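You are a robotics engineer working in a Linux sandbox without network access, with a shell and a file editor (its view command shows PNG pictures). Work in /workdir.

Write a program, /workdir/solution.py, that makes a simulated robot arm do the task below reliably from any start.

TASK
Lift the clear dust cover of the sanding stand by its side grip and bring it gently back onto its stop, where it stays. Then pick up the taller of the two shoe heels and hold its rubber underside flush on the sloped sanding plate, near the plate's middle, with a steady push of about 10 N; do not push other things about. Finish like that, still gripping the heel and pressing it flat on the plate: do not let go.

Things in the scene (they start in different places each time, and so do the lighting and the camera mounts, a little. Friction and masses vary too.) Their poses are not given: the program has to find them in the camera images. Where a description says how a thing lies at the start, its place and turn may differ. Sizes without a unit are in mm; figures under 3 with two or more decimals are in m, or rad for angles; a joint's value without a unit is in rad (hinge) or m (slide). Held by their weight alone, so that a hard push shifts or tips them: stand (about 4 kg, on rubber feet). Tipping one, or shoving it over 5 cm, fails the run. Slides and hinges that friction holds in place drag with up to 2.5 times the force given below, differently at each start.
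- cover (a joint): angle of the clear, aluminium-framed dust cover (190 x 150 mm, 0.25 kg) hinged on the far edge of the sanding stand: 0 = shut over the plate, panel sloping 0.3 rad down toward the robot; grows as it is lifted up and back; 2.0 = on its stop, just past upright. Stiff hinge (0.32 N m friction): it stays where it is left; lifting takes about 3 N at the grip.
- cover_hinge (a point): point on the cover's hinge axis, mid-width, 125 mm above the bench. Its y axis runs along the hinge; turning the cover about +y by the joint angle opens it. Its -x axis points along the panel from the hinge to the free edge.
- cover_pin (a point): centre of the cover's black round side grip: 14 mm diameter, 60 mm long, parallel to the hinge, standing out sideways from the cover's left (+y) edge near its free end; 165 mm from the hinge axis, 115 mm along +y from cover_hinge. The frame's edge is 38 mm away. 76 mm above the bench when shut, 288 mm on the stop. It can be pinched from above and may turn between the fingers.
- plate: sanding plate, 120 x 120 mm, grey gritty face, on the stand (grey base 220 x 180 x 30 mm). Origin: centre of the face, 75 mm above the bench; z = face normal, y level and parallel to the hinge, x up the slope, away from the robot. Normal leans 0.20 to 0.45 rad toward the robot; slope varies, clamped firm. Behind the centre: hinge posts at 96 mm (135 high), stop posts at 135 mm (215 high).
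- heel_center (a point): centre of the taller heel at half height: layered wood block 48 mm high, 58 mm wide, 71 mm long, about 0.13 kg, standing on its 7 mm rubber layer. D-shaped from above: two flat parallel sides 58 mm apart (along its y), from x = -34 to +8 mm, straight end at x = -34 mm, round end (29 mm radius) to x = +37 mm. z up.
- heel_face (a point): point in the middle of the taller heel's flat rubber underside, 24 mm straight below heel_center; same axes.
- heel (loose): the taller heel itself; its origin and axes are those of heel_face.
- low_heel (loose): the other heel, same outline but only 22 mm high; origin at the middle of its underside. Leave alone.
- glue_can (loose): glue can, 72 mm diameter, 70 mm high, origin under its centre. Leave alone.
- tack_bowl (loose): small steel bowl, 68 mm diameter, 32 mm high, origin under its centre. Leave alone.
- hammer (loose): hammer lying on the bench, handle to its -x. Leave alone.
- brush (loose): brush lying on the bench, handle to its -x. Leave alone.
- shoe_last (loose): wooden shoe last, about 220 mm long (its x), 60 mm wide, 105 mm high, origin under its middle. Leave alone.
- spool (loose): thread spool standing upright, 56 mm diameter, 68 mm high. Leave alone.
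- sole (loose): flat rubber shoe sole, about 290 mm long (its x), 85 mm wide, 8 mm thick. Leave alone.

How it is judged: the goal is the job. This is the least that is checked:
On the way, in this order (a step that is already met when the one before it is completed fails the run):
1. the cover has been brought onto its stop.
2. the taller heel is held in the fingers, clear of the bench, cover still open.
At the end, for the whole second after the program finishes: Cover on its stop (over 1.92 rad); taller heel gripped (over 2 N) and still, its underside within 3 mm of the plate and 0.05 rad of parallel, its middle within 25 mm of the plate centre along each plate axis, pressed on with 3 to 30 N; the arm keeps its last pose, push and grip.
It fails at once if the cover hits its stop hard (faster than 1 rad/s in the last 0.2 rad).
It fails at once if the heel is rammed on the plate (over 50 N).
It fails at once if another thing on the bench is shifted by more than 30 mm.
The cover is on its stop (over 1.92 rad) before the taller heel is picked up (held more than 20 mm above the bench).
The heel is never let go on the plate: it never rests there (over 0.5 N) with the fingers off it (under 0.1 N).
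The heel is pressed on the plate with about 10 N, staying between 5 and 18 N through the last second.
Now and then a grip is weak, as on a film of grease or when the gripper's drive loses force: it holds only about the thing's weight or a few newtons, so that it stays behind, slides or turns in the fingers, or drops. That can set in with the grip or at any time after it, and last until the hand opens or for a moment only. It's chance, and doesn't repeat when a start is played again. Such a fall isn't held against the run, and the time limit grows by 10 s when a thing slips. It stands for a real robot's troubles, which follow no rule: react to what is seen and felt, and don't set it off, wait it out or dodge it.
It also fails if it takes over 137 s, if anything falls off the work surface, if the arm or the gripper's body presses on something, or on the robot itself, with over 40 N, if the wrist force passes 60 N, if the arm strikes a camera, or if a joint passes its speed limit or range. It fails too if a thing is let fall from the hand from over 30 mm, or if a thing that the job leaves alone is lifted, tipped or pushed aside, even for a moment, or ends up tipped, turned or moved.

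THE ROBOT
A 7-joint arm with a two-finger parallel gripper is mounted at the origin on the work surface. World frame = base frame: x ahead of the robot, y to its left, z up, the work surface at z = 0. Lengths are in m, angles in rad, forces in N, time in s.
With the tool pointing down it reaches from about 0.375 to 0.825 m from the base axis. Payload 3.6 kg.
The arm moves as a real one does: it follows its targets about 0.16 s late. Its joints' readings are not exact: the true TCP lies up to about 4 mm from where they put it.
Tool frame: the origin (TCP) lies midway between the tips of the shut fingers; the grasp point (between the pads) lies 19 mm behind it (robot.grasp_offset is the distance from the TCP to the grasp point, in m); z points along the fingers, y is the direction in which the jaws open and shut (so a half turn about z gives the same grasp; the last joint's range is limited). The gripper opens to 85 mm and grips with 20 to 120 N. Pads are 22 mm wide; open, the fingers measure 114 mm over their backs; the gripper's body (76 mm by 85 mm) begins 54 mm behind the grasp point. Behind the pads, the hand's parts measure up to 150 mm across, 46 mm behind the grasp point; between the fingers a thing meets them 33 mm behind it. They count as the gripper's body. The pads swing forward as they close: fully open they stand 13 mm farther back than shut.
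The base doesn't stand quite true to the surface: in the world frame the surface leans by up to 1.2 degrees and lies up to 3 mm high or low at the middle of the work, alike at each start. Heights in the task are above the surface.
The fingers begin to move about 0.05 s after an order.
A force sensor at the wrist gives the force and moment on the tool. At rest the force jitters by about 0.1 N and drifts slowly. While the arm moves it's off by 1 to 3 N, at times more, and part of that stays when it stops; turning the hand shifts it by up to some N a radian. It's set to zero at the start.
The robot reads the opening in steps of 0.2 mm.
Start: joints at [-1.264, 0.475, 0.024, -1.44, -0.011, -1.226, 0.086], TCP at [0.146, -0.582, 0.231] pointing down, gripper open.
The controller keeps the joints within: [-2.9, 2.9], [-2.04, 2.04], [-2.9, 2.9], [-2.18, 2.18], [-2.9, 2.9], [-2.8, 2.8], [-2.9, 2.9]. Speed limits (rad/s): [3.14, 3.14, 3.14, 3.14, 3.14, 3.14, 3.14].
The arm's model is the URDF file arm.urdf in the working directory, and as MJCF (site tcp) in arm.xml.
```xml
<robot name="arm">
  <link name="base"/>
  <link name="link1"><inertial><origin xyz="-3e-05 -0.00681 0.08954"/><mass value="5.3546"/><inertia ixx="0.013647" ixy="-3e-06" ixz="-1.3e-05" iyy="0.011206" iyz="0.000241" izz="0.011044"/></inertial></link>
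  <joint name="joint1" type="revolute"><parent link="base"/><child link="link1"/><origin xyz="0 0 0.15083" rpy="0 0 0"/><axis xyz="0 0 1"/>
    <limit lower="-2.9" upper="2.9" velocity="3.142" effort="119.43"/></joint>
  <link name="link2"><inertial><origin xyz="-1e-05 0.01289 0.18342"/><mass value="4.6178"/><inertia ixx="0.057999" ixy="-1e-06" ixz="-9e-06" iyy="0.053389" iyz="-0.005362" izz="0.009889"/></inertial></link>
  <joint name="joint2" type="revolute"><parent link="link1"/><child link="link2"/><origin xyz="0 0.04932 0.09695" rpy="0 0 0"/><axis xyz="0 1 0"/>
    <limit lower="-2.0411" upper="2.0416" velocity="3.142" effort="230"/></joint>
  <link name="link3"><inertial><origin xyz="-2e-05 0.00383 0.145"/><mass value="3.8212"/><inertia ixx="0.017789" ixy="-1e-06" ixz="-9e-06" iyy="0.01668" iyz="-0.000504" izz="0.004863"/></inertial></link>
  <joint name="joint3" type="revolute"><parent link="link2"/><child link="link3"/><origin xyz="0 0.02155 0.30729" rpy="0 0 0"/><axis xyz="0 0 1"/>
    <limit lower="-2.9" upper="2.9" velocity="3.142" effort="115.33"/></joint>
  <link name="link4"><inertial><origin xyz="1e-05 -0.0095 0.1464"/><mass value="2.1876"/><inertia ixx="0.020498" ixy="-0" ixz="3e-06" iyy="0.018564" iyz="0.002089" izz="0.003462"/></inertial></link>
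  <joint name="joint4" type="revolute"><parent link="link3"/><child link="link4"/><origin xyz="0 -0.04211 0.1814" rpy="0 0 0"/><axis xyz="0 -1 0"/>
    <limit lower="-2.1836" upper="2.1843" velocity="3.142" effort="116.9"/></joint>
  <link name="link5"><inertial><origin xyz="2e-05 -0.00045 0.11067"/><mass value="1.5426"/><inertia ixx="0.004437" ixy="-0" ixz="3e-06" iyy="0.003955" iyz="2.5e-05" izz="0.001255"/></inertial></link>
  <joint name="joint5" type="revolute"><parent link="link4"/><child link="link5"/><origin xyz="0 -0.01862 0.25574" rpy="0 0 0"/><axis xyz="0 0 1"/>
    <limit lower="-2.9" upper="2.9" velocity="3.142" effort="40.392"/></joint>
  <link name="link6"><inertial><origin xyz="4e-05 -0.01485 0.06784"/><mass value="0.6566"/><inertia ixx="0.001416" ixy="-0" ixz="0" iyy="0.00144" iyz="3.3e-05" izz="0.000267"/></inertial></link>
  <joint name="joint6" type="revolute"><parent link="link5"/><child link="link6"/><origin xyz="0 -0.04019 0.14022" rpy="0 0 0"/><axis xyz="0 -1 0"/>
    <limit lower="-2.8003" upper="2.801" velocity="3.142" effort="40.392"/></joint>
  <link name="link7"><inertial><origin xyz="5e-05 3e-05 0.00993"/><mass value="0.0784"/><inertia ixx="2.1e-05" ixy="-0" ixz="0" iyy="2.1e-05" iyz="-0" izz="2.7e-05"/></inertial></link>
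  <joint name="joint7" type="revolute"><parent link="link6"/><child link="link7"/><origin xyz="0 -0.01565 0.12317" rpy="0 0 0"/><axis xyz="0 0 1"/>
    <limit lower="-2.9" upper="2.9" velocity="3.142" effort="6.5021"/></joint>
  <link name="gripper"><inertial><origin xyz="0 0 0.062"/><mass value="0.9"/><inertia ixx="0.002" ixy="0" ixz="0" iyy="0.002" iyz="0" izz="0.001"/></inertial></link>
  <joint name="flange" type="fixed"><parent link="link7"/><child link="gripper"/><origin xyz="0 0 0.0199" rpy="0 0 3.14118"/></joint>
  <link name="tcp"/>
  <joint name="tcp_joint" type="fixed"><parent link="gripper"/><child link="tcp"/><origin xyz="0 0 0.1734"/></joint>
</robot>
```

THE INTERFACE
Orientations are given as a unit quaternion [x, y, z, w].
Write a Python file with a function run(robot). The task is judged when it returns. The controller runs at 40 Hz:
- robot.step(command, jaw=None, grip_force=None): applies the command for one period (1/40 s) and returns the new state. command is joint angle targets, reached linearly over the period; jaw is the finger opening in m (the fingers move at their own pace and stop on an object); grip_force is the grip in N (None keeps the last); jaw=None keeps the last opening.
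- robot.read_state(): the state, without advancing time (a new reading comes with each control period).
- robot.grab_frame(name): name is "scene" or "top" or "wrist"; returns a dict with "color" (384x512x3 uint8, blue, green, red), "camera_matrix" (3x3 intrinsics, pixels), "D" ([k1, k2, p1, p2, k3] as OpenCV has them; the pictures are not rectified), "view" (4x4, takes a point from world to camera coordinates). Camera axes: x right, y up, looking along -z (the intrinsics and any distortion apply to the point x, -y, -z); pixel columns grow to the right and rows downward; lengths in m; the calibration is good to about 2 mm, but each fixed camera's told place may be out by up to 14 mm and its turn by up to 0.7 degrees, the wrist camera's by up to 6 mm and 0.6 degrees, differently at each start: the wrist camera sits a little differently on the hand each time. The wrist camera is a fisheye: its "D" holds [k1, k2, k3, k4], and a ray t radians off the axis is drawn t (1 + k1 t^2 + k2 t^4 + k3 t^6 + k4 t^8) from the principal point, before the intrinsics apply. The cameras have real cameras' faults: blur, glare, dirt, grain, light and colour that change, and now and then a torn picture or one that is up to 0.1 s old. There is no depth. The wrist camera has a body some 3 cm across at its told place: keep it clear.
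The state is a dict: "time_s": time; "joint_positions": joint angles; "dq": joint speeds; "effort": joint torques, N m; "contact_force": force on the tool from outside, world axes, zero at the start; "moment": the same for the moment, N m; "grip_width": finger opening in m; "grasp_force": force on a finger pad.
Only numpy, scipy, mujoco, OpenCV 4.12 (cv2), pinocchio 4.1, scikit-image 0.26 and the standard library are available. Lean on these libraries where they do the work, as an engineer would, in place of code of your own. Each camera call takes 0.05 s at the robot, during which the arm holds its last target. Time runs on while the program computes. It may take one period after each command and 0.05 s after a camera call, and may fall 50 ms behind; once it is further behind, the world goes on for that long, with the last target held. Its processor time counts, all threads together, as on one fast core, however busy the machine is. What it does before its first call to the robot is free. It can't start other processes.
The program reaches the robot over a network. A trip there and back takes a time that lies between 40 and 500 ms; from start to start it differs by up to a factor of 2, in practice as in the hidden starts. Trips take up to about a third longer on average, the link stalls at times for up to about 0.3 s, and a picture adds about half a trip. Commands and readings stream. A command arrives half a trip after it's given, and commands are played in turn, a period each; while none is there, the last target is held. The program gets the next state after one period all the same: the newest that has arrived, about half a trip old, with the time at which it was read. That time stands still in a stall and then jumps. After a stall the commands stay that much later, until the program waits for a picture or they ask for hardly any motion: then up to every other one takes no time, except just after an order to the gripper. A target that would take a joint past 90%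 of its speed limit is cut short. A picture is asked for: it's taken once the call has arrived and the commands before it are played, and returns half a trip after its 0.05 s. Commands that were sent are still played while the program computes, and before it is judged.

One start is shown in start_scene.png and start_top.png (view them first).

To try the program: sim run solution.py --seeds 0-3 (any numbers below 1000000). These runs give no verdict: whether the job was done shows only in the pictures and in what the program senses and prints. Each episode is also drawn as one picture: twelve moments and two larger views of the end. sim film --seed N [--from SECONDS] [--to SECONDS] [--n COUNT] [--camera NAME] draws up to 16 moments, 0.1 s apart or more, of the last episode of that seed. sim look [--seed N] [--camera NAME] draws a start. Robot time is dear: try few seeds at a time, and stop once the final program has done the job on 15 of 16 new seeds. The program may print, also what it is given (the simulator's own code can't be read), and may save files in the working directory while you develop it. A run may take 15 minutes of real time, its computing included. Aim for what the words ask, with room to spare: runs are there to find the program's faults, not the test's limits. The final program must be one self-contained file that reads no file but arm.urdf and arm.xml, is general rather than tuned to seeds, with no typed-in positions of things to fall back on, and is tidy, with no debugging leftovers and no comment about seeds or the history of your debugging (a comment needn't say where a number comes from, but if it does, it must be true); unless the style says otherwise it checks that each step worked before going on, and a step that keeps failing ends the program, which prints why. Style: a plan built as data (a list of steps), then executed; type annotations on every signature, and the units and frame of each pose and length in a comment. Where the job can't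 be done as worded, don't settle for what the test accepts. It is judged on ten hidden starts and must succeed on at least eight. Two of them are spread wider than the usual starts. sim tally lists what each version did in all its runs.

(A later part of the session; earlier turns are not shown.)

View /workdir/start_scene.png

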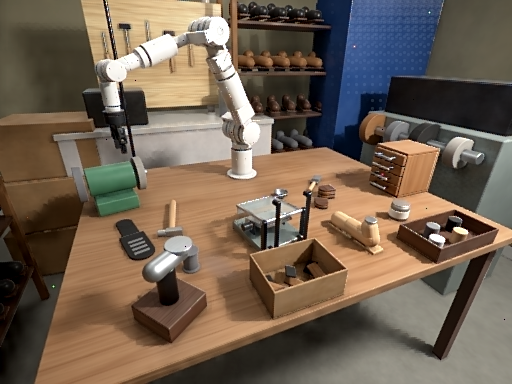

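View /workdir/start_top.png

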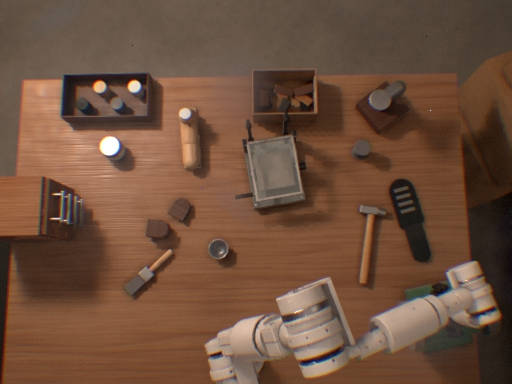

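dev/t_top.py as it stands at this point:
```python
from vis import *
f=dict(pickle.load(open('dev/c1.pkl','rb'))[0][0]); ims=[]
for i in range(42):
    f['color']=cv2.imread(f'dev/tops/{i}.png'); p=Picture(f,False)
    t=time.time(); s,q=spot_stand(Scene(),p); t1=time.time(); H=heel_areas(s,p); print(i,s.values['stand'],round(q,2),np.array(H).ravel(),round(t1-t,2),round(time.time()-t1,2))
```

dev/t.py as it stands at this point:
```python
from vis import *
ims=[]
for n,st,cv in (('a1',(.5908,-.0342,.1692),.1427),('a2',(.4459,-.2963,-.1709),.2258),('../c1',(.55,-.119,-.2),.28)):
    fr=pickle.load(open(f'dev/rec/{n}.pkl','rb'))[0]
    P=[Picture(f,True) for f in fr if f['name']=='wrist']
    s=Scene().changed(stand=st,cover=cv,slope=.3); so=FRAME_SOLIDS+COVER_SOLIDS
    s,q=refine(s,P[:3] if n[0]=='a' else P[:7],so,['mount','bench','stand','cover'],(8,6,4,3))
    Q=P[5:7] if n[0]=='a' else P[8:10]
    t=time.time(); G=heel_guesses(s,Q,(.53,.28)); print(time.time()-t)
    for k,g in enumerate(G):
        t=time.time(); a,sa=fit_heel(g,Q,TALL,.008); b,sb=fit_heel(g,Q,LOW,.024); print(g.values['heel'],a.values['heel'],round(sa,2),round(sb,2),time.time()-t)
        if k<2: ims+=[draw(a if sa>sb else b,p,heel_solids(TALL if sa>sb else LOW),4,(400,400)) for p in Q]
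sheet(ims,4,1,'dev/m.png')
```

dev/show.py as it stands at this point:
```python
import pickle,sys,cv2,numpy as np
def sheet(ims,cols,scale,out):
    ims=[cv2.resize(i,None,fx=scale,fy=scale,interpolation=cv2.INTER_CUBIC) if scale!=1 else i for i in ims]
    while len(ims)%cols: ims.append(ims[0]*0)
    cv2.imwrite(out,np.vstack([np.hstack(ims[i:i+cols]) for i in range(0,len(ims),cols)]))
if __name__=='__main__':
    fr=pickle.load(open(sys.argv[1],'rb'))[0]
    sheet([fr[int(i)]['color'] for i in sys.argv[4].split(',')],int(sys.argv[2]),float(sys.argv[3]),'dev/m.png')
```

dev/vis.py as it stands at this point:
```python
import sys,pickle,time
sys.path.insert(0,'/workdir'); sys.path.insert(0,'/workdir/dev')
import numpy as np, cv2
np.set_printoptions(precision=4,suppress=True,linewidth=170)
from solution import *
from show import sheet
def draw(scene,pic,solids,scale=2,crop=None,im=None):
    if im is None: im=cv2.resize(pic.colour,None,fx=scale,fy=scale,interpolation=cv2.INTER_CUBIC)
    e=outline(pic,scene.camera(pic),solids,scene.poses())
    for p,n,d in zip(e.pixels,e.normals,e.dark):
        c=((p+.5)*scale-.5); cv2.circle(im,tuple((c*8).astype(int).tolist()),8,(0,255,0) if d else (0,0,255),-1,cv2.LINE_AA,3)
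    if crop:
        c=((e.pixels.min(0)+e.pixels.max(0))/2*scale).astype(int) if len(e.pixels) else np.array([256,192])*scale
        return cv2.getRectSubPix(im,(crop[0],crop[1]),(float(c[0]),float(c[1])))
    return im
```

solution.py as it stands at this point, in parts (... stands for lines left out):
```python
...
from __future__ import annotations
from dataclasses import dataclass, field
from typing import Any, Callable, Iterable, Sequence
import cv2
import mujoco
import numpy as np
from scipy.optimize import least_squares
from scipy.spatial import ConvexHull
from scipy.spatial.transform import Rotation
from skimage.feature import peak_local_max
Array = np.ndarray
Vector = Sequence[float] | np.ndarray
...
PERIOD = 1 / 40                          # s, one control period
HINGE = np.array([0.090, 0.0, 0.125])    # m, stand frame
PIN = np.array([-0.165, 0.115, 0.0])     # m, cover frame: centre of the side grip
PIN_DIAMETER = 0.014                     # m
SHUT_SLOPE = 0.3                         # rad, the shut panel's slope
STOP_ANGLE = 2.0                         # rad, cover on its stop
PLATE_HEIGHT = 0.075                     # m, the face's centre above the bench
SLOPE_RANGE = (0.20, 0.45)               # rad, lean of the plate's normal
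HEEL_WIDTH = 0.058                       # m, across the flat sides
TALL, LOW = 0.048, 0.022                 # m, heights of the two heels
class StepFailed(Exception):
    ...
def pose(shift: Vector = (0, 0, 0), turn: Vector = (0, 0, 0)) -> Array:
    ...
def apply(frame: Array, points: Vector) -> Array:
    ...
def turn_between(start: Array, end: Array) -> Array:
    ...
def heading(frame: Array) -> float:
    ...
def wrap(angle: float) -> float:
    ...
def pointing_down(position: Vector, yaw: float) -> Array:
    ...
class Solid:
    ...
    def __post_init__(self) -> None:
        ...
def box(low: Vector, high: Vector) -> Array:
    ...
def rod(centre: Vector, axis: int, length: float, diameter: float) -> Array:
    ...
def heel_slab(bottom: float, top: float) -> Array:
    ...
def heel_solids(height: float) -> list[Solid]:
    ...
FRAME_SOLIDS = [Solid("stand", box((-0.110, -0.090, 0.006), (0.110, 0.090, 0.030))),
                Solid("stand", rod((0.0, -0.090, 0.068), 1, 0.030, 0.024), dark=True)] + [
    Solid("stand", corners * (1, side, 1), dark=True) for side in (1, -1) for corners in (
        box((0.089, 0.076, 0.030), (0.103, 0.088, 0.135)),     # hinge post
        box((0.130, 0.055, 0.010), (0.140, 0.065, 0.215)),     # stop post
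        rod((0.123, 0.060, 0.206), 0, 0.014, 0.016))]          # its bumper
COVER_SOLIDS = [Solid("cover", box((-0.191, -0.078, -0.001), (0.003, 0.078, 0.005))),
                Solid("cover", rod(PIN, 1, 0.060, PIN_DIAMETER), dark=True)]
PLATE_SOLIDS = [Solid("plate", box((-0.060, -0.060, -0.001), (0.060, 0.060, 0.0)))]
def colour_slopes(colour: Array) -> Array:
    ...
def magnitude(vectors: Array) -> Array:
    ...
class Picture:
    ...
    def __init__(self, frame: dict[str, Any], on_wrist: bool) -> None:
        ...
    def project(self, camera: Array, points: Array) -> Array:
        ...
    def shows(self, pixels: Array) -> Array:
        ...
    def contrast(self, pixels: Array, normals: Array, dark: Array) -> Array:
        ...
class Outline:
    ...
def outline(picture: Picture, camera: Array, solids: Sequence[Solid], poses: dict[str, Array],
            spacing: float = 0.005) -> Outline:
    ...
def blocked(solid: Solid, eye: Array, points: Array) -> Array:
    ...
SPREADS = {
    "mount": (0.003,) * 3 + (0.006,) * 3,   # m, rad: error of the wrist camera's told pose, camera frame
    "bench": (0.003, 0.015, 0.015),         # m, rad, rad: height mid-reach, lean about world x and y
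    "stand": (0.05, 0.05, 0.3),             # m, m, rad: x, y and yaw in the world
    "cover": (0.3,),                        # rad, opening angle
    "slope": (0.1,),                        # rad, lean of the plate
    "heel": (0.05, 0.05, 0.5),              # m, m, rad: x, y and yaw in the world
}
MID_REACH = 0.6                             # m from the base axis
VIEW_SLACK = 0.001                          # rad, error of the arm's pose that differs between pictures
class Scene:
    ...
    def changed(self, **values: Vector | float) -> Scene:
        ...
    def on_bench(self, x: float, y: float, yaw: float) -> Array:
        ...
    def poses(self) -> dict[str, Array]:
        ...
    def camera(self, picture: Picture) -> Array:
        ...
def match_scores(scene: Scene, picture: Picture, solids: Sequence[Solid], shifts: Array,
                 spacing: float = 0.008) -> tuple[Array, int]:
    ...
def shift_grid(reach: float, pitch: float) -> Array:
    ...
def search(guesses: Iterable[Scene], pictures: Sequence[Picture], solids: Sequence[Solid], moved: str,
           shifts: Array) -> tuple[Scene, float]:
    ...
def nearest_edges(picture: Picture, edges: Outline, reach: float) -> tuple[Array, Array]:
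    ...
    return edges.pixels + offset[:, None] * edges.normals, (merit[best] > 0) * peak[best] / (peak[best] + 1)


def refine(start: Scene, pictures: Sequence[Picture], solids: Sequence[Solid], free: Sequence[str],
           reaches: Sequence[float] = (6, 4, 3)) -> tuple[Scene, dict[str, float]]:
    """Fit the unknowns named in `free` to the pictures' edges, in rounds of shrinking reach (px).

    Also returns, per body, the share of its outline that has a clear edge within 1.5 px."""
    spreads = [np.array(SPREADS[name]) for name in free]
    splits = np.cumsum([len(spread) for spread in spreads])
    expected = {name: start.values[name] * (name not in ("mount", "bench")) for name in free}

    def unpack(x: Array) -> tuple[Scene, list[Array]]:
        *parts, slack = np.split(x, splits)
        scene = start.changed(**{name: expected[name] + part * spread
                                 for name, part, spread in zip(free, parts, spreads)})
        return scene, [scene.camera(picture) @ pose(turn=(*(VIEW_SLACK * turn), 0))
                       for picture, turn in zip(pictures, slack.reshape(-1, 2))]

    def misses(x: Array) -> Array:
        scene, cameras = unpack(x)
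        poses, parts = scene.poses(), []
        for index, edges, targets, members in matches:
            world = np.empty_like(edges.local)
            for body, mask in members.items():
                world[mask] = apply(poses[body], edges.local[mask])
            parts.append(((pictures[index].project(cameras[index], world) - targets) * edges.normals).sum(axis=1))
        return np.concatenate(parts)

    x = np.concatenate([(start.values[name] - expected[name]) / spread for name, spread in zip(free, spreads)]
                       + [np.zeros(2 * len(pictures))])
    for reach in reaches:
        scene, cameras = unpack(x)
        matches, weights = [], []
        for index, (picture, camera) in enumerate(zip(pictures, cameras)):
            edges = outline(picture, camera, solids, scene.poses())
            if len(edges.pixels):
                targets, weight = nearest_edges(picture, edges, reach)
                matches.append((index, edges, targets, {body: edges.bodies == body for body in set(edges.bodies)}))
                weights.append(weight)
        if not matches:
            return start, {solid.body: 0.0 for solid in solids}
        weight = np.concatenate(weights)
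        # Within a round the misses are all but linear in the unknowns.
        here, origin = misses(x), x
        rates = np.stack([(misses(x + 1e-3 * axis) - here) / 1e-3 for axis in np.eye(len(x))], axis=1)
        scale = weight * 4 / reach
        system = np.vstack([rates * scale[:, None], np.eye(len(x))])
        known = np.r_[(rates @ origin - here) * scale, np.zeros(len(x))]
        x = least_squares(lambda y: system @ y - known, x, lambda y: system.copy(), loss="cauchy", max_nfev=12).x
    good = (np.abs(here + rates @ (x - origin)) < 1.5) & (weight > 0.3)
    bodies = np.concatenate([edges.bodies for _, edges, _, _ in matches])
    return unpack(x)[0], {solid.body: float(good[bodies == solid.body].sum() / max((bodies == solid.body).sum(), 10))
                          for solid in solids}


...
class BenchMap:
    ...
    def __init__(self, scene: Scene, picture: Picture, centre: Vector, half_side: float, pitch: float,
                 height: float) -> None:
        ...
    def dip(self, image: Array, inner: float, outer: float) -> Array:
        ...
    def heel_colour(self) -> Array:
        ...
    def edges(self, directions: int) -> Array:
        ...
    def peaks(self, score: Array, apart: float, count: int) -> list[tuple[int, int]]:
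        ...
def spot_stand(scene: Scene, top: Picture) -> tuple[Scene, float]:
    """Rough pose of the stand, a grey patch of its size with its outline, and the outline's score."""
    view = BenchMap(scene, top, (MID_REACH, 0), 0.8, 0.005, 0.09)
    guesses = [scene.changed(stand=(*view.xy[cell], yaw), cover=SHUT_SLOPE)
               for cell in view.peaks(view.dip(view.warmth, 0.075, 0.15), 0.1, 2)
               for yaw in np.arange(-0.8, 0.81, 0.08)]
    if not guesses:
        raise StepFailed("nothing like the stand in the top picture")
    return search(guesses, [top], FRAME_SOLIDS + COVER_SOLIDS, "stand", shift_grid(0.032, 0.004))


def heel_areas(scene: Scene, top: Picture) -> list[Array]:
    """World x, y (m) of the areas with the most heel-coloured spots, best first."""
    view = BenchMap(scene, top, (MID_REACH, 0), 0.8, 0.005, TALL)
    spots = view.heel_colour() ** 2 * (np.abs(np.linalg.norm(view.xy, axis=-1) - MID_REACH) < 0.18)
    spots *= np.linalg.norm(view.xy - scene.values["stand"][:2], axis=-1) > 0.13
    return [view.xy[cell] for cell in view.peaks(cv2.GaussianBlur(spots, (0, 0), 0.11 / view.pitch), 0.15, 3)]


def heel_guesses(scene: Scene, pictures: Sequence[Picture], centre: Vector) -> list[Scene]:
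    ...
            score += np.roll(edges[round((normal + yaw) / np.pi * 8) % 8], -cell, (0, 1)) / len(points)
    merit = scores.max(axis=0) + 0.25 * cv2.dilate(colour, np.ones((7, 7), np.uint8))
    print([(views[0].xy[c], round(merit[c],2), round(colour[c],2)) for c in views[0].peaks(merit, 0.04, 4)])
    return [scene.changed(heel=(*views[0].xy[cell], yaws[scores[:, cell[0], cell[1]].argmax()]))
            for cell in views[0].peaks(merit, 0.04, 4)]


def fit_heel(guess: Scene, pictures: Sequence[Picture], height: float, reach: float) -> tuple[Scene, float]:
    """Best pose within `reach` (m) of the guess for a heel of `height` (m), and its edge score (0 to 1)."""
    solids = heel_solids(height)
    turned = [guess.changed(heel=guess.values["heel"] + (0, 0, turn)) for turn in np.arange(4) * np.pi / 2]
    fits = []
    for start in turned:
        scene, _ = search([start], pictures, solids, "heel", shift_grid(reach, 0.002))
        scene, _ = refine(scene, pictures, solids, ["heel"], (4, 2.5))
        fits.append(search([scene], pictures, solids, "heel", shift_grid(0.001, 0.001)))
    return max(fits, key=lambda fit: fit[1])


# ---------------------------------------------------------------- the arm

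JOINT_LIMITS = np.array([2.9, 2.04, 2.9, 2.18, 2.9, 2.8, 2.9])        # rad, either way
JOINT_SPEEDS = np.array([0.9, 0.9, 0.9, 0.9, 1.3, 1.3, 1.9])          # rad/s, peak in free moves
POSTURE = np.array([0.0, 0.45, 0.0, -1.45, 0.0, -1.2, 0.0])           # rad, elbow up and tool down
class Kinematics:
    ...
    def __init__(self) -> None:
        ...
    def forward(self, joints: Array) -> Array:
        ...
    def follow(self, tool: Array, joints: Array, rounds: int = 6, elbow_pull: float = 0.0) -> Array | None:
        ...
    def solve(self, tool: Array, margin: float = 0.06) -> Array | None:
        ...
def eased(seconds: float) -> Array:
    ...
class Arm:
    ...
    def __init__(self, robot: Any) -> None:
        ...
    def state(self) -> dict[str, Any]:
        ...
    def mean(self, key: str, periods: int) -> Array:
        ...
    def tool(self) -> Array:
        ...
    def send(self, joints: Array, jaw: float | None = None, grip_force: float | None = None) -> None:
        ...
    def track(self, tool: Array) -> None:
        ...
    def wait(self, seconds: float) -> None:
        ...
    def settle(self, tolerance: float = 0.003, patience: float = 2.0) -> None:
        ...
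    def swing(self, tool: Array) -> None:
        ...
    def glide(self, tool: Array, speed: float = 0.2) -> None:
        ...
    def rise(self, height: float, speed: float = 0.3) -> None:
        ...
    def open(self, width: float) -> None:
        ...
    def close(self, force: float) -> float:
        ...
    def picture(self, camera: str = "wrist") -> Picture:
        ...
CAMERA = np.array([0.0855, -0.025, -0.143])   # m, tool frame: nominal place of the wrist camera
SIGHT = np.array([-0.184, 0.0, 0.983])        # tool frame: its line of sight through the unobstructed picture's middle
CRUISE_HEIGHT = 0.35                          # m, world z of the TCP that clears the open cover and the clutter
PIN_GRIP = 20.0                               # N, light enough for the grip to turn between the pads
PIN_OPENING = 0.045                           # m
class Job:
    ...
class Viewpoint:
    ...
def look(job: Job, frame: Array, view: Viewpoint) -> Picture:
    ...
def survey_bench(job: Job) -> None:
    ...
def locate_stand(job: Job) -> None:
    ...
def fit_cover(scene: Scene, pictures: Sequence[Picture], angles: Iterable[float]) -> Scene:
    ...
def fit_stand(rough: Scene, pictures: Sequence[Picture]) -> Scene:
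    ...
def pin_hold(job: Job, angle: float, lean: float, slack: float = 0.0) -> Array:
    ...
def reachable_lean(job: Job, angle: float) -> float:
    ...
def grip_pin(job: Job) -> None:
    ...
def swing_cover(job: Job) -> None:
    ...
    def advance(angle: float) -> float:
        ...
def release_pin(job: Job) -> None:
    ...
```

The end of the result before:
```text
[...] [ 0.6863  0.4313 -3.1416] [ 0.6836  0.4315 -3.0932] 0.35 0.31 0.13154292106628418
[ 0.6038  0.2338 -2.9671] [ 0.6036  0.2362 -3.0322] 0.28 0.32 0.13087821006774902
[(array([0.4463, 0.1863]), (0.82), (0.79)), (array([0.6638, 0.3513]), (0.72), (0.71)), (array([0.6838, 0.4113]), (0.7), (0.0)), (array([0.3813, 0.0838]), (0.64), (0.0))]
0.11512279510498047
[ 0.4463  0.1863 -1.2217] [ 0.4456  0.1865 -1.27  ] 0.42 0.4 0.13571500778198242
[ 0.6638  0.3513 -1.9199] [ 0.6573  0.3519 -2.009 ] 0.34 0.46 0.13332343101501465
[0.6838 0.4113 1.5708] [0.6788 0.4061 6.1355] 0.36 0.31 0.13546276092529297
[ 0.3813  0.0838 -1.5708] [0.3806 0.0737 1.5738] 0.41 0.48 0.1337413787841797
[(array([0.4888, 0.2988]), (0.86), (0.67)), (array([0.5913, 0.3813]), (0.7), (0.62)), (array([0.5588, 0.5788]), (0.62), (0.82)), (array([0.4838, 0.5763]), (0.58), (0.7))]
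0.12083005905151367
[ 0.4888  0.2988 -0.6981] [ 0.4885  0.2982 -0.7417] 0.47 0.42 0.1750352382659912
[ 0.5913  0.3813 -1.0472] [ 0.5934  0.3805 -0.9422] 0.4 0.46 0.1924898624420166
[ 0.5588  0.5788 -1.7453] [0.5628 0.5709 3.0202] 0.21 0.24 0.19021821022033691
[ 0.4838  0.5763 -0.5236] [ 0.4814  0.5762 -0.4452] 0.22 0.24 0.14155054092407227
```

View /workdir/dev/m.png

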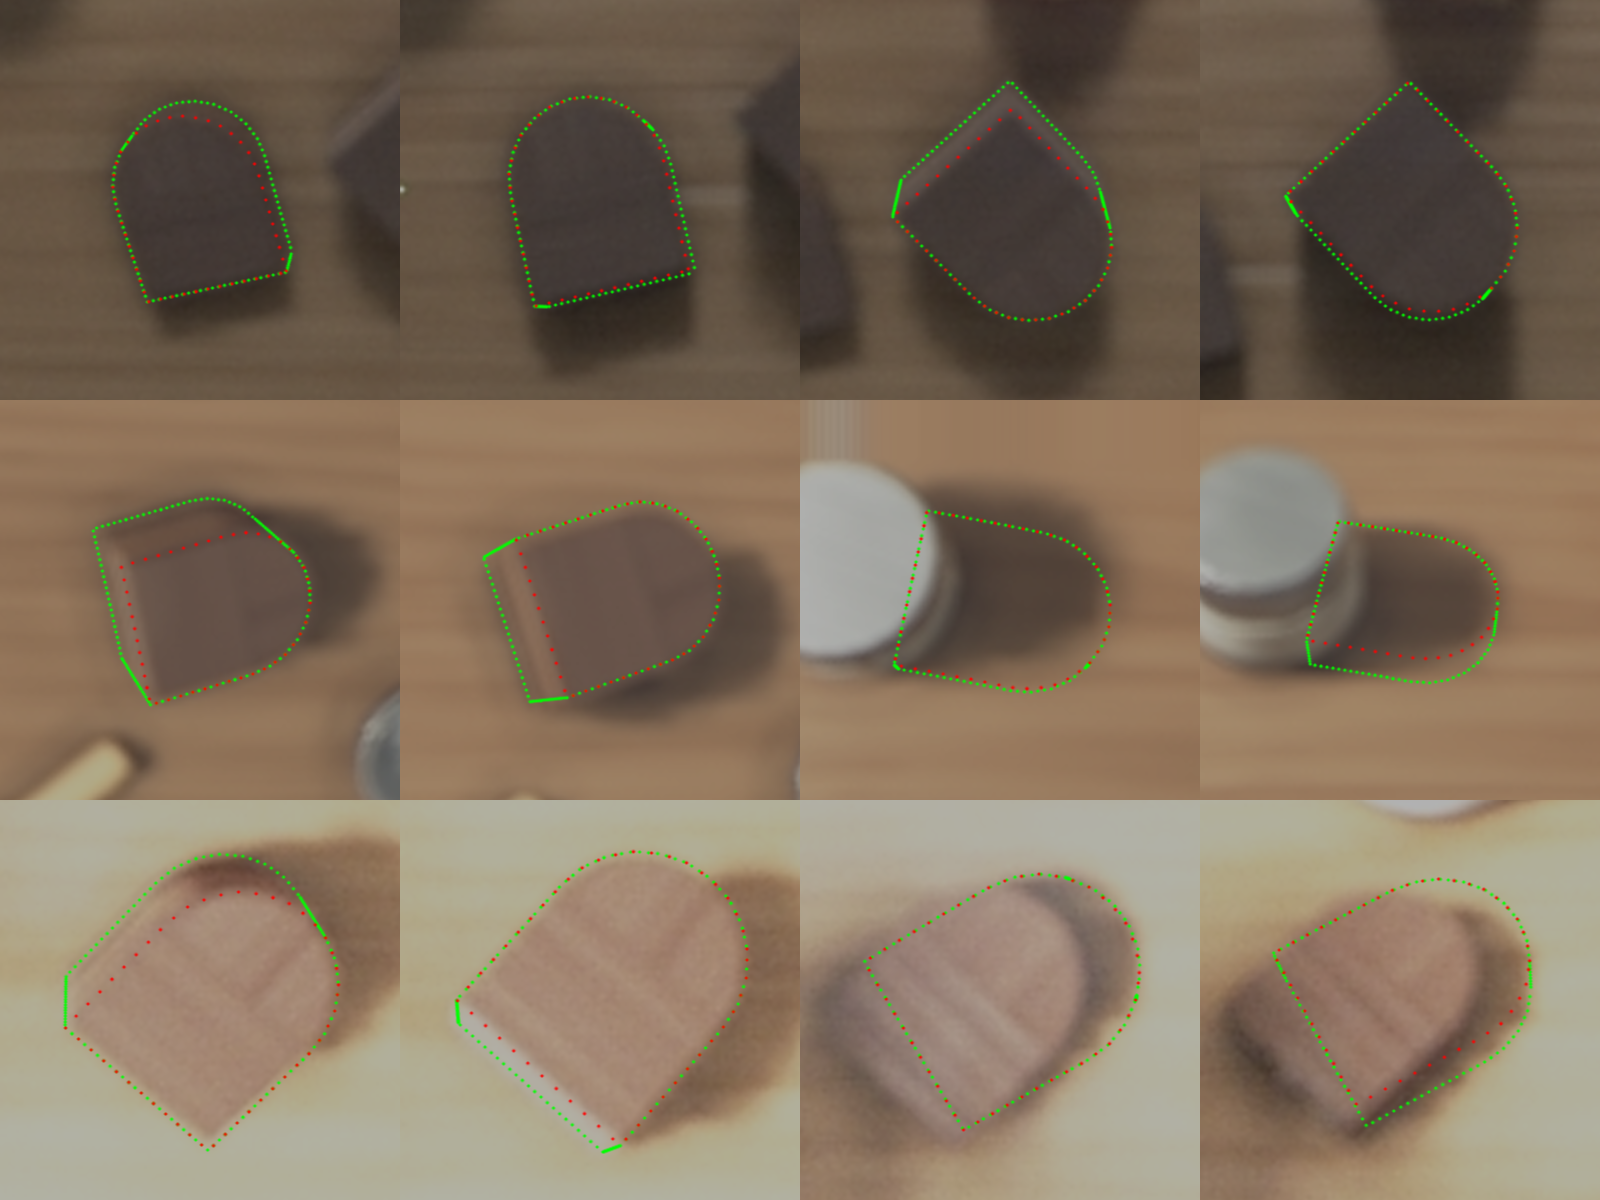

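```bash
cd /workdir && python3 - <<'E'
s=open('/workdir/src/b_vision.py').read()
a=s.index("    good = (np.abs(here")
s=s[:a]+'''    agreement = np.minimum(weight / 0.5, 1) * np.exp(-((here + rates @ (x - origin)) / 1.2) ** 2)
    bodies = np.concatenate([edges.bodies for _, edges, _, _ in matches])
    return unpack(x)[0], {body: float(agreement[bodies == body].sum() / max((bodies == body).sum(), 10))
                          for body in {solid.body for solid in solids}}


'''
s=s.replace("Also returns, per body, the share of its outline that has a clear edge within 1.5 px.","Also returns each body's support: the share of its outline that lies on a clear edge.")
open('/workdir/src/b_vision.py','w').write(s)
s=open('/workdir/src/c_find.py').read()
a=s.index("def fit_heel")
s=s[:a]+'''def fit_heel(guess: Scene, pictures: Sequence[Picture], height: float, reach: float) -> tuple[Scene, float]:
    """Best pose within `reach` (m) of the guess for a heel of `height` (m), and its support (0 to 1)."""
    solids, fits = heel_solids(height), []
    for quarter in np.arange(4) * np.pi / 2:
        turned = [guess.changed(heel=guess.values["heel"] + (0, 0, quarter + turn)) for turn in (-0.25, 0, 0.25)]
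        scene, _ = search(turned, pictures, solids, "heel", shift_grid(reach, 0.002))
        scene, support = refine(scene, pictures, solids, ["heel"], (4, 2.5))
        fits.append((scene, support["heel"]))
    return max(fits, key=lambda fit: fit[1])


'''
s=s.replace('''               for cell in view.peaks(view.dip(view.warmth, 0.075, 0.15), 0.1, 2)
               for yaw in np.arange(-0.8, 0.81, 0.08)]''','''               for cell in view.peaks(greyness * (np.abs(view.xy[..., 1]) < 0.6), 0.1, 2)
               for yaw in np.arange(-0.8, 0.81, 0.08)]''')
s=s.replace('''0.005, 0.09)
''','''0.005, 0.09)
    greyness = cv2.GaussianBlur(view.dip(view.warmth, 0.09, 0.16), (0, 0), 4)
''')
s=s.replace("shift_grid(0.032, 0.004)","shift_grid(0.048, 0.004)").replace("[3:8]","[2:7]")
s=s.replace("(np.abs(np.linalg.norm(view.xy, axis=-1) - MID_REACH) < 0.18)","(np.abs(np.linalg.norm(view.xy, axis=-1) - MID_REACH + 0.03) < 0.15)")
open('/workdir/src/c_find.py','w').write(s)
E
cat src/*.py > solution.py; python3 dev/t_top.py;python3 dev/t.py | sed 's/np.float..//g'
```

```text
0 [ 0.5605 -0.1185 -0.16  ] 0.62 [ 0.5175  0.3075  0.6825 -0.1575  0.2025 -0.7225] 1.02 0.04
1 [ 0.5865 -0.0375  0.16  ] 0.64 [ 0.5125  0.2875  0.4225 -0.4225] 0.7 0.04
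2 [ 0.4465 -0.2935 -0.16  ] 0.51 [ 0.4625  0.2075  0.2725 -0.5875  0.5825 -0.2725] 0.76 0.04
3 [ 0.5465 -0.3045 -0.    ] 0.66 [ 0.4975  0.1125  0.3125 -0.4775] 0.73 0.04
4 [ 0.5465 -0.1255 -0.16  ] 0.67 [ 0.4875  0.2775  0.2025 -0.6925] 0.98 0.04
5 [ 0.5565 -0.0215 -0.08  ] 0.73 [ 0.5175  0.1975  0.3675 -0.4575] 0.72 0.04
6 [ 0.5435 -0.1995 -0.08  ] 0.55 [ 0.4225  0.4025  0.3775 -0.5825] 1.0 0.04
7 [ 0.4855 -0.0585 -0.16  ] 0.68 [ 0.4925  0.1975  0.2025 -0.6675] 0.72 0.04
8 [ 0.5565 -0.0825  0.08  ] 0.66 [ 0.5275  0.2225  0.3325 -0.5725] 1.04 0.04
9 [ 0.5855 -0.1665  0.16  ] 0.54 [ 0.5325  0.2075  0.2025 -0.7125] 0.72 0.04
10 [ 0.5705 -0.1655 -0.16  ] 0.64 [ 0.5575  0.2525  0.3675 -0.5875] 1.12 0.05
11 [ 0.4925 -0.2825 -0.16  ] 0.63 [ 0.5725  0.2125  0.3375 -0.4825] 0.88 0.05
12 [ 0.5565 -0.0925 -0.16  ] 0.7 [ 0.5275  0.2875  0.3175 -0.6075] 1.0 0.04
13 [ 0.5545 -0.1825 -0.08  ] 0.56 [0.6525 0.1575 0.3075 0.3825] 0.69 0.04
14 [ 0.5705 -0.2855  0.08  ] 0.61 [ 0.5125  0.2625  0.4525 -0.3075] 1.12 0.04
15 [ 0.5955 -0.1825 -0.24  ] 0.66 [ 0.5375  0.1475  0.2025 -0.7425] 0.76 0.05
16 [ 0.5055 -0.1435 -0.08  ] 0.55 [ 0.4625  0.2075  0.2025 -0.7975] 1.07 0.04
17 [ 0.5945 -0.1765 -0.08  ] 0.66 [ 0.4725  0.2025  0.2025 -0.5425] 0.7 0.04
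18 [ 0.5355 -0.2125 -0.24  ] 0.63 [ 0.5775  0.1125  0.2025 -0.7125] 1.0 0.04
19 [ 0.5465 -0.1065 -0.16  ] 0.69 [ 0.4925  0.1875  0.3725 -0.5625] 0.7 0.04
20 [ 0.5105 -0.2685 -0.    ] 0.63 [ 0.5325  0.2825  0.3925 -0.5475] 1.0 0.04
21 [ 0.5065 -0.1075 -0.16  ] 0.67 [ 0.4725  0.2475  0.3175 -0.6275] 0.67 0.04
22 [ 0.5855 -0.1995  0.08  ] 0.61 [ 0.5575  0.2825  0.2025 -0.5825] 1.0 0.04
23 [ 0.5525 -0.2485 -0.16  ] 0.62 [ 0.5325  0.2075  0.2025 -0.6775] 0.68 0.04
24 [ 0.5015 -0.2435 -0.    ] 0.63 [ 0.5025  0.1575  0.6325 -0.2125  0.2025 -0.6925] 1.0 0.04
25 [ 0.5765 -0.3185 -0.    ] 0.57 [ 0.5325  0.2025  0.2025 -0.7125  0.4425 -0.3475] 0.69 0.04
26 [ 0.6195 -0.1705  0.08  ] 0.59 [ 0.5825  0.2475  0.3575 -0.5725] 0.98 0.04
27 [ 0.5065 -0.2935 -0.08  ] 0.62 [ 0.5475  0.2825  0.6375 -0.2375  0.2025 -0.4775] 0.67 0.04
28 [ 0.4615 -0.0935 -0.16  ] 0.58 [ 0.5075  0.2975  0.2025 -0.4925] 0.98 0.04
29 [ 0.5305 -0.2555 -0.08  ] 0.64 [ 0.4675  0.1775  0.2025 -0.4875] 0.69 0.04
30 [ 0.6095 -0.0775  0.08  ] 0.64 [ 0.4825  0.2075  0.3075 -0.6275] 0.99 0.04
31 [ 0.5505 -0.1725 -0.08  ] 0.58 [ 0.4575  0.2325  0.3375 -0.5875] 0.7 0.04
32 [ 0.5625 -0.0465 -0.08  ] 0.61 [ 0.5525  0.2375  0.3525 -0.5675] 1.04 0.04
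33 [ 0.6325 -0.1815 -0.16  ] 0.6 [ 0.5575  0.2675  0.3275 -0.5925] 0.7 0.04
34 [ 0.6045 -0.1175 -0.    ] 0.65 [ 0.5575  0.1175  0.3375 -0.5875] 1.02 0.04
35 [ 0.5555 -0.2595  0.16  ] 0.68 [ 0.5225  0.2375  0.3475 -0.5425] 0.74 0.04
36 [ 0.6015 -0.2055 -0.08  ] 0.66 [ 0.5375  0.2525  0.3775 -0.5825] 1.07 0.04
37 [ 0.5305 -0.2365  0.08  ] 0.68 [ 0.5025  0.2775  0.3475 -0.5725] 0.71 0.04
38 [ 0.5225 -0.3145 -0.    ] 0.7 [ 0.4975  0.3025  0.2025 -0.7725  0.6425 -0.2375] 1.01 0.04
39 [ 0.5655 -0.0735 -0.08  ] 0.65 [ 0.5325  0.1975  0.3675 -0.5675] 0.68 0.04
40 [ 0.5795 -0.1365 -0.16  ] 0.67 [ 0.4625  0.2225  0.2025 -0.7975  0.2025 -0.4675] 0.97 0.04
41 [ 0.5405 -0.0335  0.16  ] 0.65 [ 0.5475  0.2825  0.2025 -0.6725] 0.69 0.04
[(array([0.5162, 0.3438]), (0.82), (0.79)), (array([0.5338, 0.2513]), (0.77), (0.57)), (array([0.6863, 0.4313]), (0.65), (0.0)), (array([0.6038, 0.2338]), (0.64), (0.68))]
0.11221790313720703
[0.5162 0.3438 0.1745] [0.5172 0.3458 0.2253] 0.44 0.62 0.17428350448608398
[ 0.5338  0.2513 -2.4435] [ 0.5352  0.2517 -2.4006] 0.57 0.42 0.17116498947143555
[ 0.6863  0.4313 -3.1416] [ 0.6836  0.4325 -3.0932] 0.36 0.35 0.1724720001220703
[ 0.6038  0.2338 -2.9671] [0.6095 0.2262 1.6451] 0.24 0.37 0.17159032821655273
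[(array([0.4463, 0.1863]), (0.81), (0.75)), (array([0.6638, 0.3513]), (0.72), (0.7)), (array([0.6838, 0.4113]), (0.7), (0.0)), (array([0.3813, 0.0838]), (0.64), (0.0))]
0.10871338844299316
[ 0.4463  0.1863 -1.2217] [ 0.4466  0.1865 -1.27  ] 0.47 0.42 0.17827343940734863
[ 0.6638  0.3513 -1.9199] [0.6722 0.3487 3.0317] 0.31 0.39 0.1739192008972168
[0.6838 0.4113 1.5708] [0.6788 0.4061 6.1355] 0.38 0.33 0.17489266395568848
[ 0.3813  0.0838 -1.5708] [0.3806 0.0747 1.5738] 0.42 0.52 0.1721940040588379
[(array([0.4888, 0.2988]), (0.85), (0.65)), (array([0.5913, 0.3813]), (0.68), (0.43)), (array([0.5588, 0.5788]), (0.6), (0.72)), (array([0.4838, 0.5763]), (0.56), (0.58))]
0.11060738563537598
[ 0.4888  0.2988 -0.6981] [ 0.4875  0.2982 -0.7417] 0.54 0.41 0.1784827709197998
[ 0.5913  0.3813 -1.0472] [0.587  0.3895 2.3844] 0.36 0.37 0.17789959907531738
[ 0.5588  0.5788 -1.7453] [0.5621 0.5739 3.1943] 0.23 0.25 0.1712653636932373
[ 0.4838  0.5763 -0.5236] [ 0.4849  0.5779 -0.7755] 0.22 0.25 0.17211318016052246
```

```bash
cd /workdir && python3 - <<'E'
import cv2,sys
sys.path.insert(0,'/workdir/dev')
from show import sheet
ims=[]
for i in (1,5,7,10,13,22,25,28,30,39,41,35,21,27,18):
    im=cv2.resize(cv2.imread(f'/workdir/dev/tops/{i}.png')[135:255,100:225],None,fx=3.2,fy=3.2,interpolation=cv2.INTER_CUBIC)
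    im=cv2.normalize(im,None,0,255,cv2.NORM_MINMAX); cv2.putText(im,str(i),(5,20),0,.7,(0,255,0),2); ims.append(im)
sheet(ims,5,1,'/workdir/dev/m.png')
E
```

View /workdir/dev/m.png

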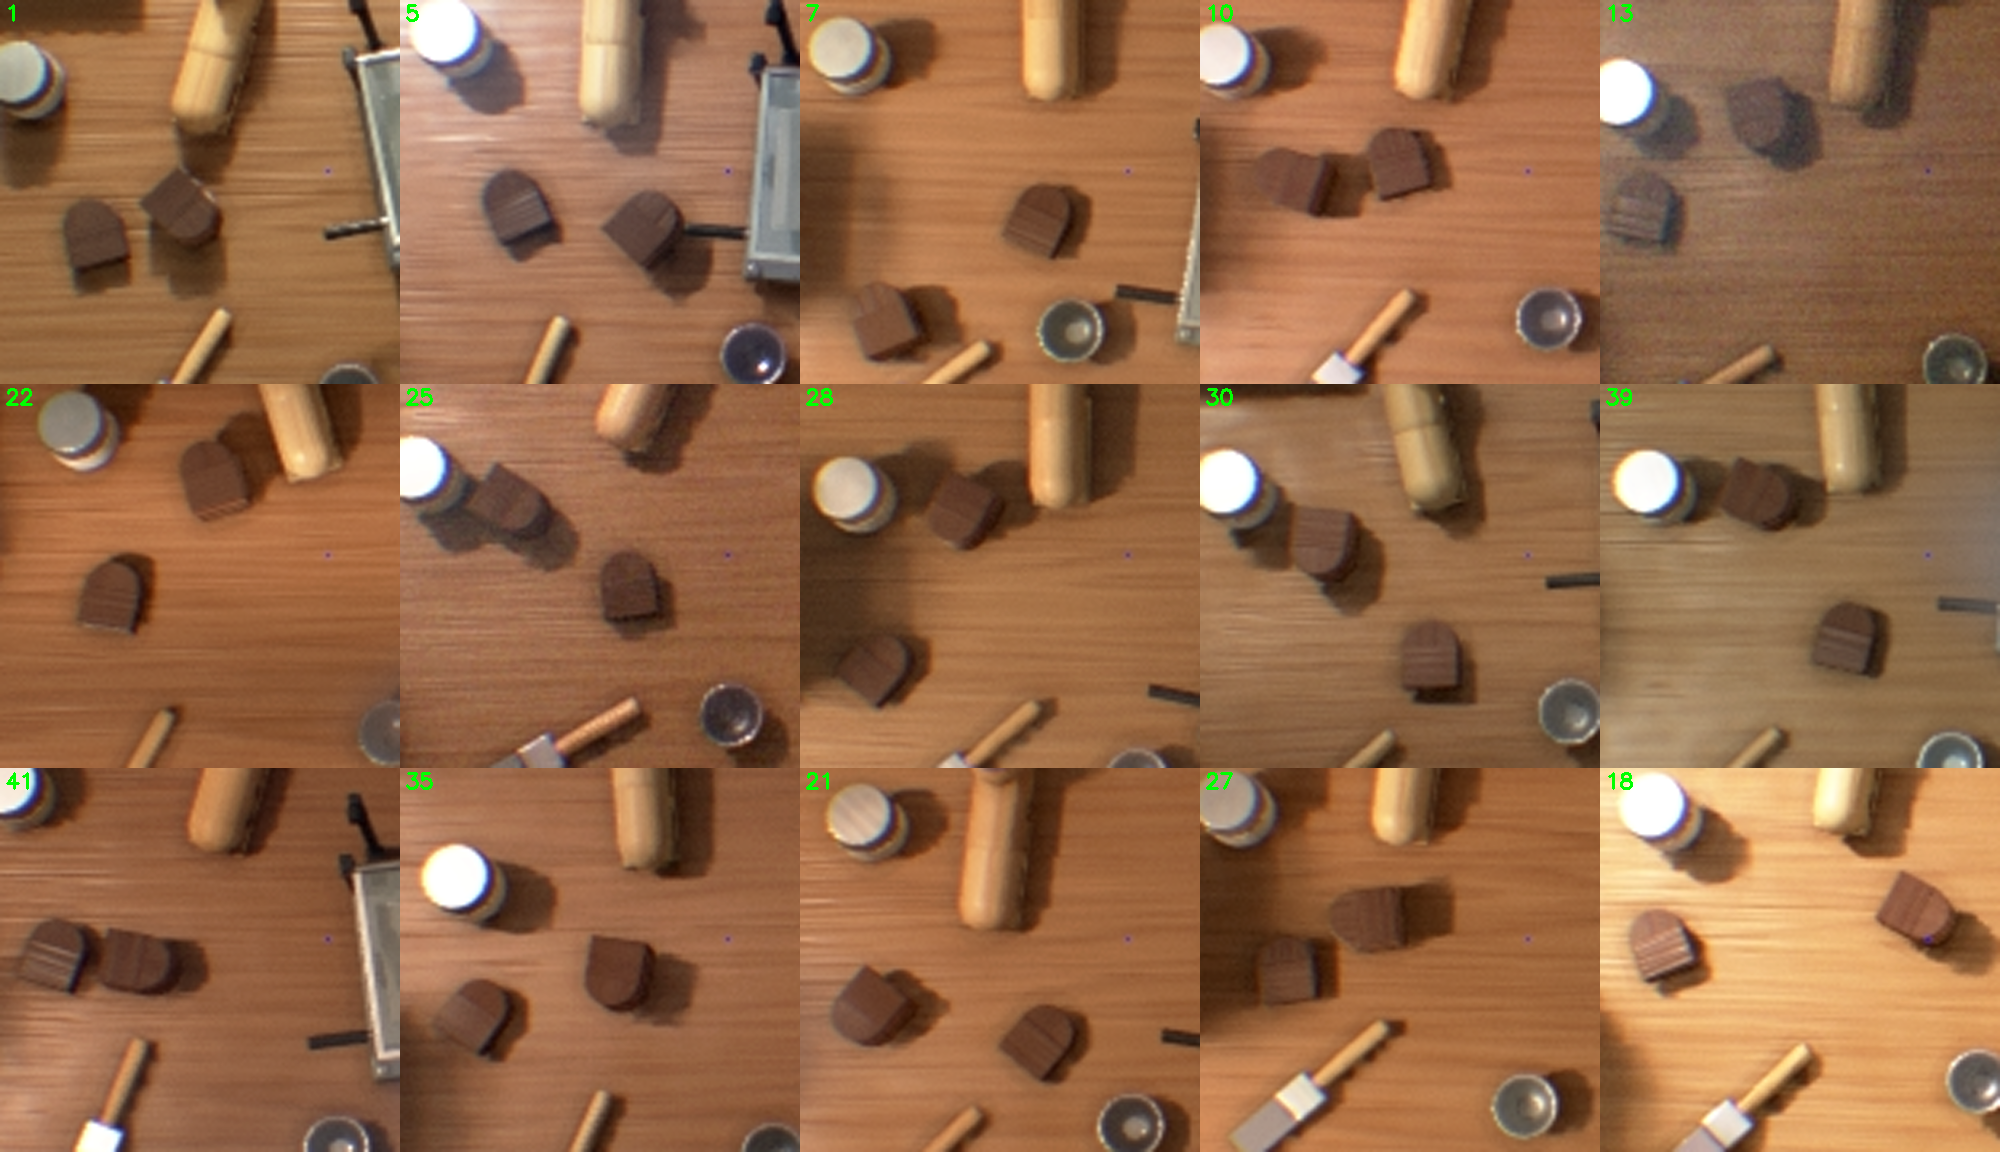

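```bash
cd /workdir && cat > dev/t2.py <<'E'
from vis import *
K=Kinematics()
for n,t0,t1 in (('a1',16.7,27.5),('a2',15.4,26.5)):
    L=[l for l in pickle.load(open(f'dev/rec/{n}.pkl','rb'))[1] if t0<l[1]['time_s']<t1+2]
    R=[K.forward(l[1]['joint_positions']) for l in L]
    F=np.array([r[:3,:3].T@l[1]['contact_force'] for r,l in zip(R,L)]); M=np.array([r[:3,:3].T@l[1]['moment'] for r,l in zip(R,L)])
    F-=F[0];M-=M[0]
    print(np.linalg.lstsq(np.c_[F,np.ones(len(F))],M,rcond=None)[0])
    for i in list(range(0,len(L)-150,25))+list(range(len(L)-150,len(L),6)): print(L[i][1]['time_s'],F[i],M[i],L[i][1]['grip_width'],(K.forward(L[i][0])-R[i])[:3,3]*1000)
E
python3 dev/t2.py | head -48
```

```text
[[ 0.1632  0.1179  0.0641]
 [-0.172  -0.0076  0.0001]
 [-0.0097  0.004  -0.0081]
 [ 0.126   0.0269  0.0396]]
16.7167 [0. 0. 0.] [0. 0. 0.] 0.013182 [0.6655 0.1456 0.1952]
17.3583 [-0.1537  0.025  -0.1423] [-0.0007  0.0043  0.0004] 0.013182 [0.2171 0.1119 3.1739]
17.975 [-0.7242  2.8958  7.0835] [-0.4957 -0.1199 -0.005 ] 0.013182 [-1.19   -0.0154 18.0828]
18.6083 [1.238  2.8149 8.3036] [-0.186   0.1884  0.0134] 0.013182 [ 2.3488  0.6179 32.9245]
19.225 [ 0.8676 -3.8252  7.0342] [0.8907 0.2214 0.0202] 0.013012999999999999 [14.1798  2.4302 46.9516]
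19.85 [ 0.9275 -7.2977  5.0533] [1.4725 0.2169 0.0584] 0.013012999999999999 [32.4047  4.8963 49.2673]
20.4583 [ 0.9721 -6.5747  2.8926] [1.4735 0.2105 0.124 ] 0.013012999999999999 [46.9391  6.579  36.2331]
21.1 [  1.1615 -12.3582  -9.6966] [2.5543 0.2164 0.1613] 0.013012999999999999 [47.9789  6.294  14.6636]
21.725 [ 0.0195 -6.7728 -9.9132] [1.5213 0.114  0.1579] 0.013012999999999999 [35.4251  4.2475  0.4187]
22.35 [ 0.5569 -4.2919 -6.4031] [1.0634 0.1227 0.1507] 0.013012999999999999 [18.4822  1.6006 -5.6971]
22.975 [ 0.7373 -2.8015 -4.599 ] [0.8374 0.1153 0.1461] 0.013012999999999999 [ 4.6994 -0.5873 -6.4805]
23.5917 [ 0.9576 -3.1563 -3.2957] [0.8762 0.1382 0.1473] 0.013012999999999999 [ 3.749  -0.6961 -6.3379]
24.225 [ 0.9929 -3.1126 -2.3547] [0.8232 0.1395 0.1468] 0.013012999999999999 [ 4.384  -0.5535 -6.4714]
24.8333 [ 1.0284 -2.9939 -2.105 ] [0.7998 0.1431 0.1454] 0.013012999999999999 [ 4.4408 -0.5091 -6.6103]
25.4583 [ 0.8216 -2.8332 -2.2773] [0.7817 0.1452 0.147 ] 0.013012999999999999 [ 4.389  -0.501  -6.7604]
25.7417 [ 0.6998 -2.7471 -2.2475] [0.8059 0.1362 0.1463] 0.013012999999999999 [ 4.3641 -0.4924 -6.7939]
25.9 [ 1.1711 -2.6799 -3.2777] [0.7828 0.1506 0.1527] 0.013012999999999999 [ 4.2023 -0.5259 -6.7889]
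26.05 [ 0.9325 -1.8297 -6.44  ] [0.6888 0.2045 0.1515] 0.013012999999999999 [ 3.6311 -0.6307 -6.51  ]
26.2 [ 1.168  -2.3089 -6.2663] [0.7275 0.1831 0.1478] 0.013012999999999999 [ 3.6552 -0.6269 -6.3941]
26.35 [ 0.8032 -2.019  -5.8782] [0.6727 0.1782 0.1489] 0.013012999999999999 [ 3.6461 -0.6147 -6.2197]
26.5 [ 1.084  -4.7441 -6.869 ] [1.1382 0.1899 0.1447] 0.013012999999999999 [ 4.1479 -0.5383 -6.1291]
26.6583 [ 0.9267 -7.4477 -8.0739] [1.6668 0.2053 0.1488] 0.013012999999999999 [ 4.2988 -0.5011 -5.9929]
26.8 [  0.8569 -10.0502  -8.7538] [2.0756 0.2053 0.1496] 0.013012999999999999 [ 2.7412 -0.8404 -5.5165]
26.95 [  1.1488 -10.0896  -8.5696] [2.1503 0.1922 0.1631] 0.013012999999999999 [ 1.2165 -1.1378 -5.1686]
27.1 [  0.92   -10.2221  -8.3122] [2.162  0.1905 0.1622] 0.013012999999999999 [ 0.4623 -1.2265 -5.1197]
27.2583 [  0.8498 -10.0828  -8.1243] [2.1111 0.1943 0.1632] 0.013012999999999999 [-0.168  -1.3224 -5.1432]
27.3917 [  0.9426 -10.1394  -7.923 ] [2.1255 0.1896 0.1537] 0.013012999999999999 [-0.1384 -1.332  -5.1328]
27.55 [ 0.1494 -5.8565 -5.7501] [1.2739 0.1125 0.0578] 0.014533999999999998 [-0.2462 -1.355  -5.1216]
27.7083 [-0.1679  2.1662  0.5707] [-0.32   -0.0331 -0.0017] 0.037517999999999996 [-2.8012 -0.0479 -4.0818]
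27.8583 [-0.0725  2.1131  0.8398] [-0.3215 -0.0391 -0.0073] 0.044953999999999994 [-1.3014  1.1319 -0.6467]
28.0 [-0.42    2.0863  0.761 ] [-0.324  -0.0542 -0.0041] 0.044953999999999994 [-0.8428  1.1462 18.6089]
28.1417 [-0.4406  2.3852  0.7663] [-0.3269 -0.0491 -0.0025] 0.044953999999999994 [-0.6862  1.1815 46.0011]
28.3083 [-0.3425  2.2199  0.9143] [-0.3187 -0.0582 -0.0027] 0.044953999999999994 [-0.5262  1.1909 59.1392]
28.4417 [-0.7412  2.3756  0.9017] [-0.3405 -0.0609 -0.0023] 0.044953999999999994 [ 0.231   1.2067 60.0193]
28.5917 [-0.6545  2.0818  1.1615] [-0.3328 -0.0575 -0.0001] 0.044953999999999994 [ 1.6263  0.0294 58.4701]
28.7333 [-0.331   1.722   0.6095] [-0.3381 -0.0524 -0.003 ] 0.044953999999999994 [-0.0288 -1.5188 49.7448]
28.9083 [-0.6341  2.1454  0.2846] [-0.3314 -0.0581 -0.0011] 0.044953999999999994 [-0.3809 -1.5602 34.6046]
29.0583 [-0.4027  2.3516  1.2032] [-0.3332 -0.0494  0.0057] 0.06422 [-0.1775 -0.8073 28.4916]
29.1917 [-0.267   1.8056  1.2492] [-0.3228 -0.0569 -0.0065] 0.08230299999999999 [-3.2678  1.001  23.3993]
29.35 [-0.5495  2.1276  0.8559] [-0.3299 -0.0534 -0.0026] 0.085007 [-13.3403   5.0766  13.127 ]
[[ 0.054   0.1147  0.0085]
 [-0.1763 -0.0151 -0.0012]
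 [-0.0012  0.0002 -0.0042]
 [ 0.1132 -0.002   0.0353]]
Exception ignored on flushing sys.stdout:
BrokenPipeError: [Errno 32] Broken pipe
```

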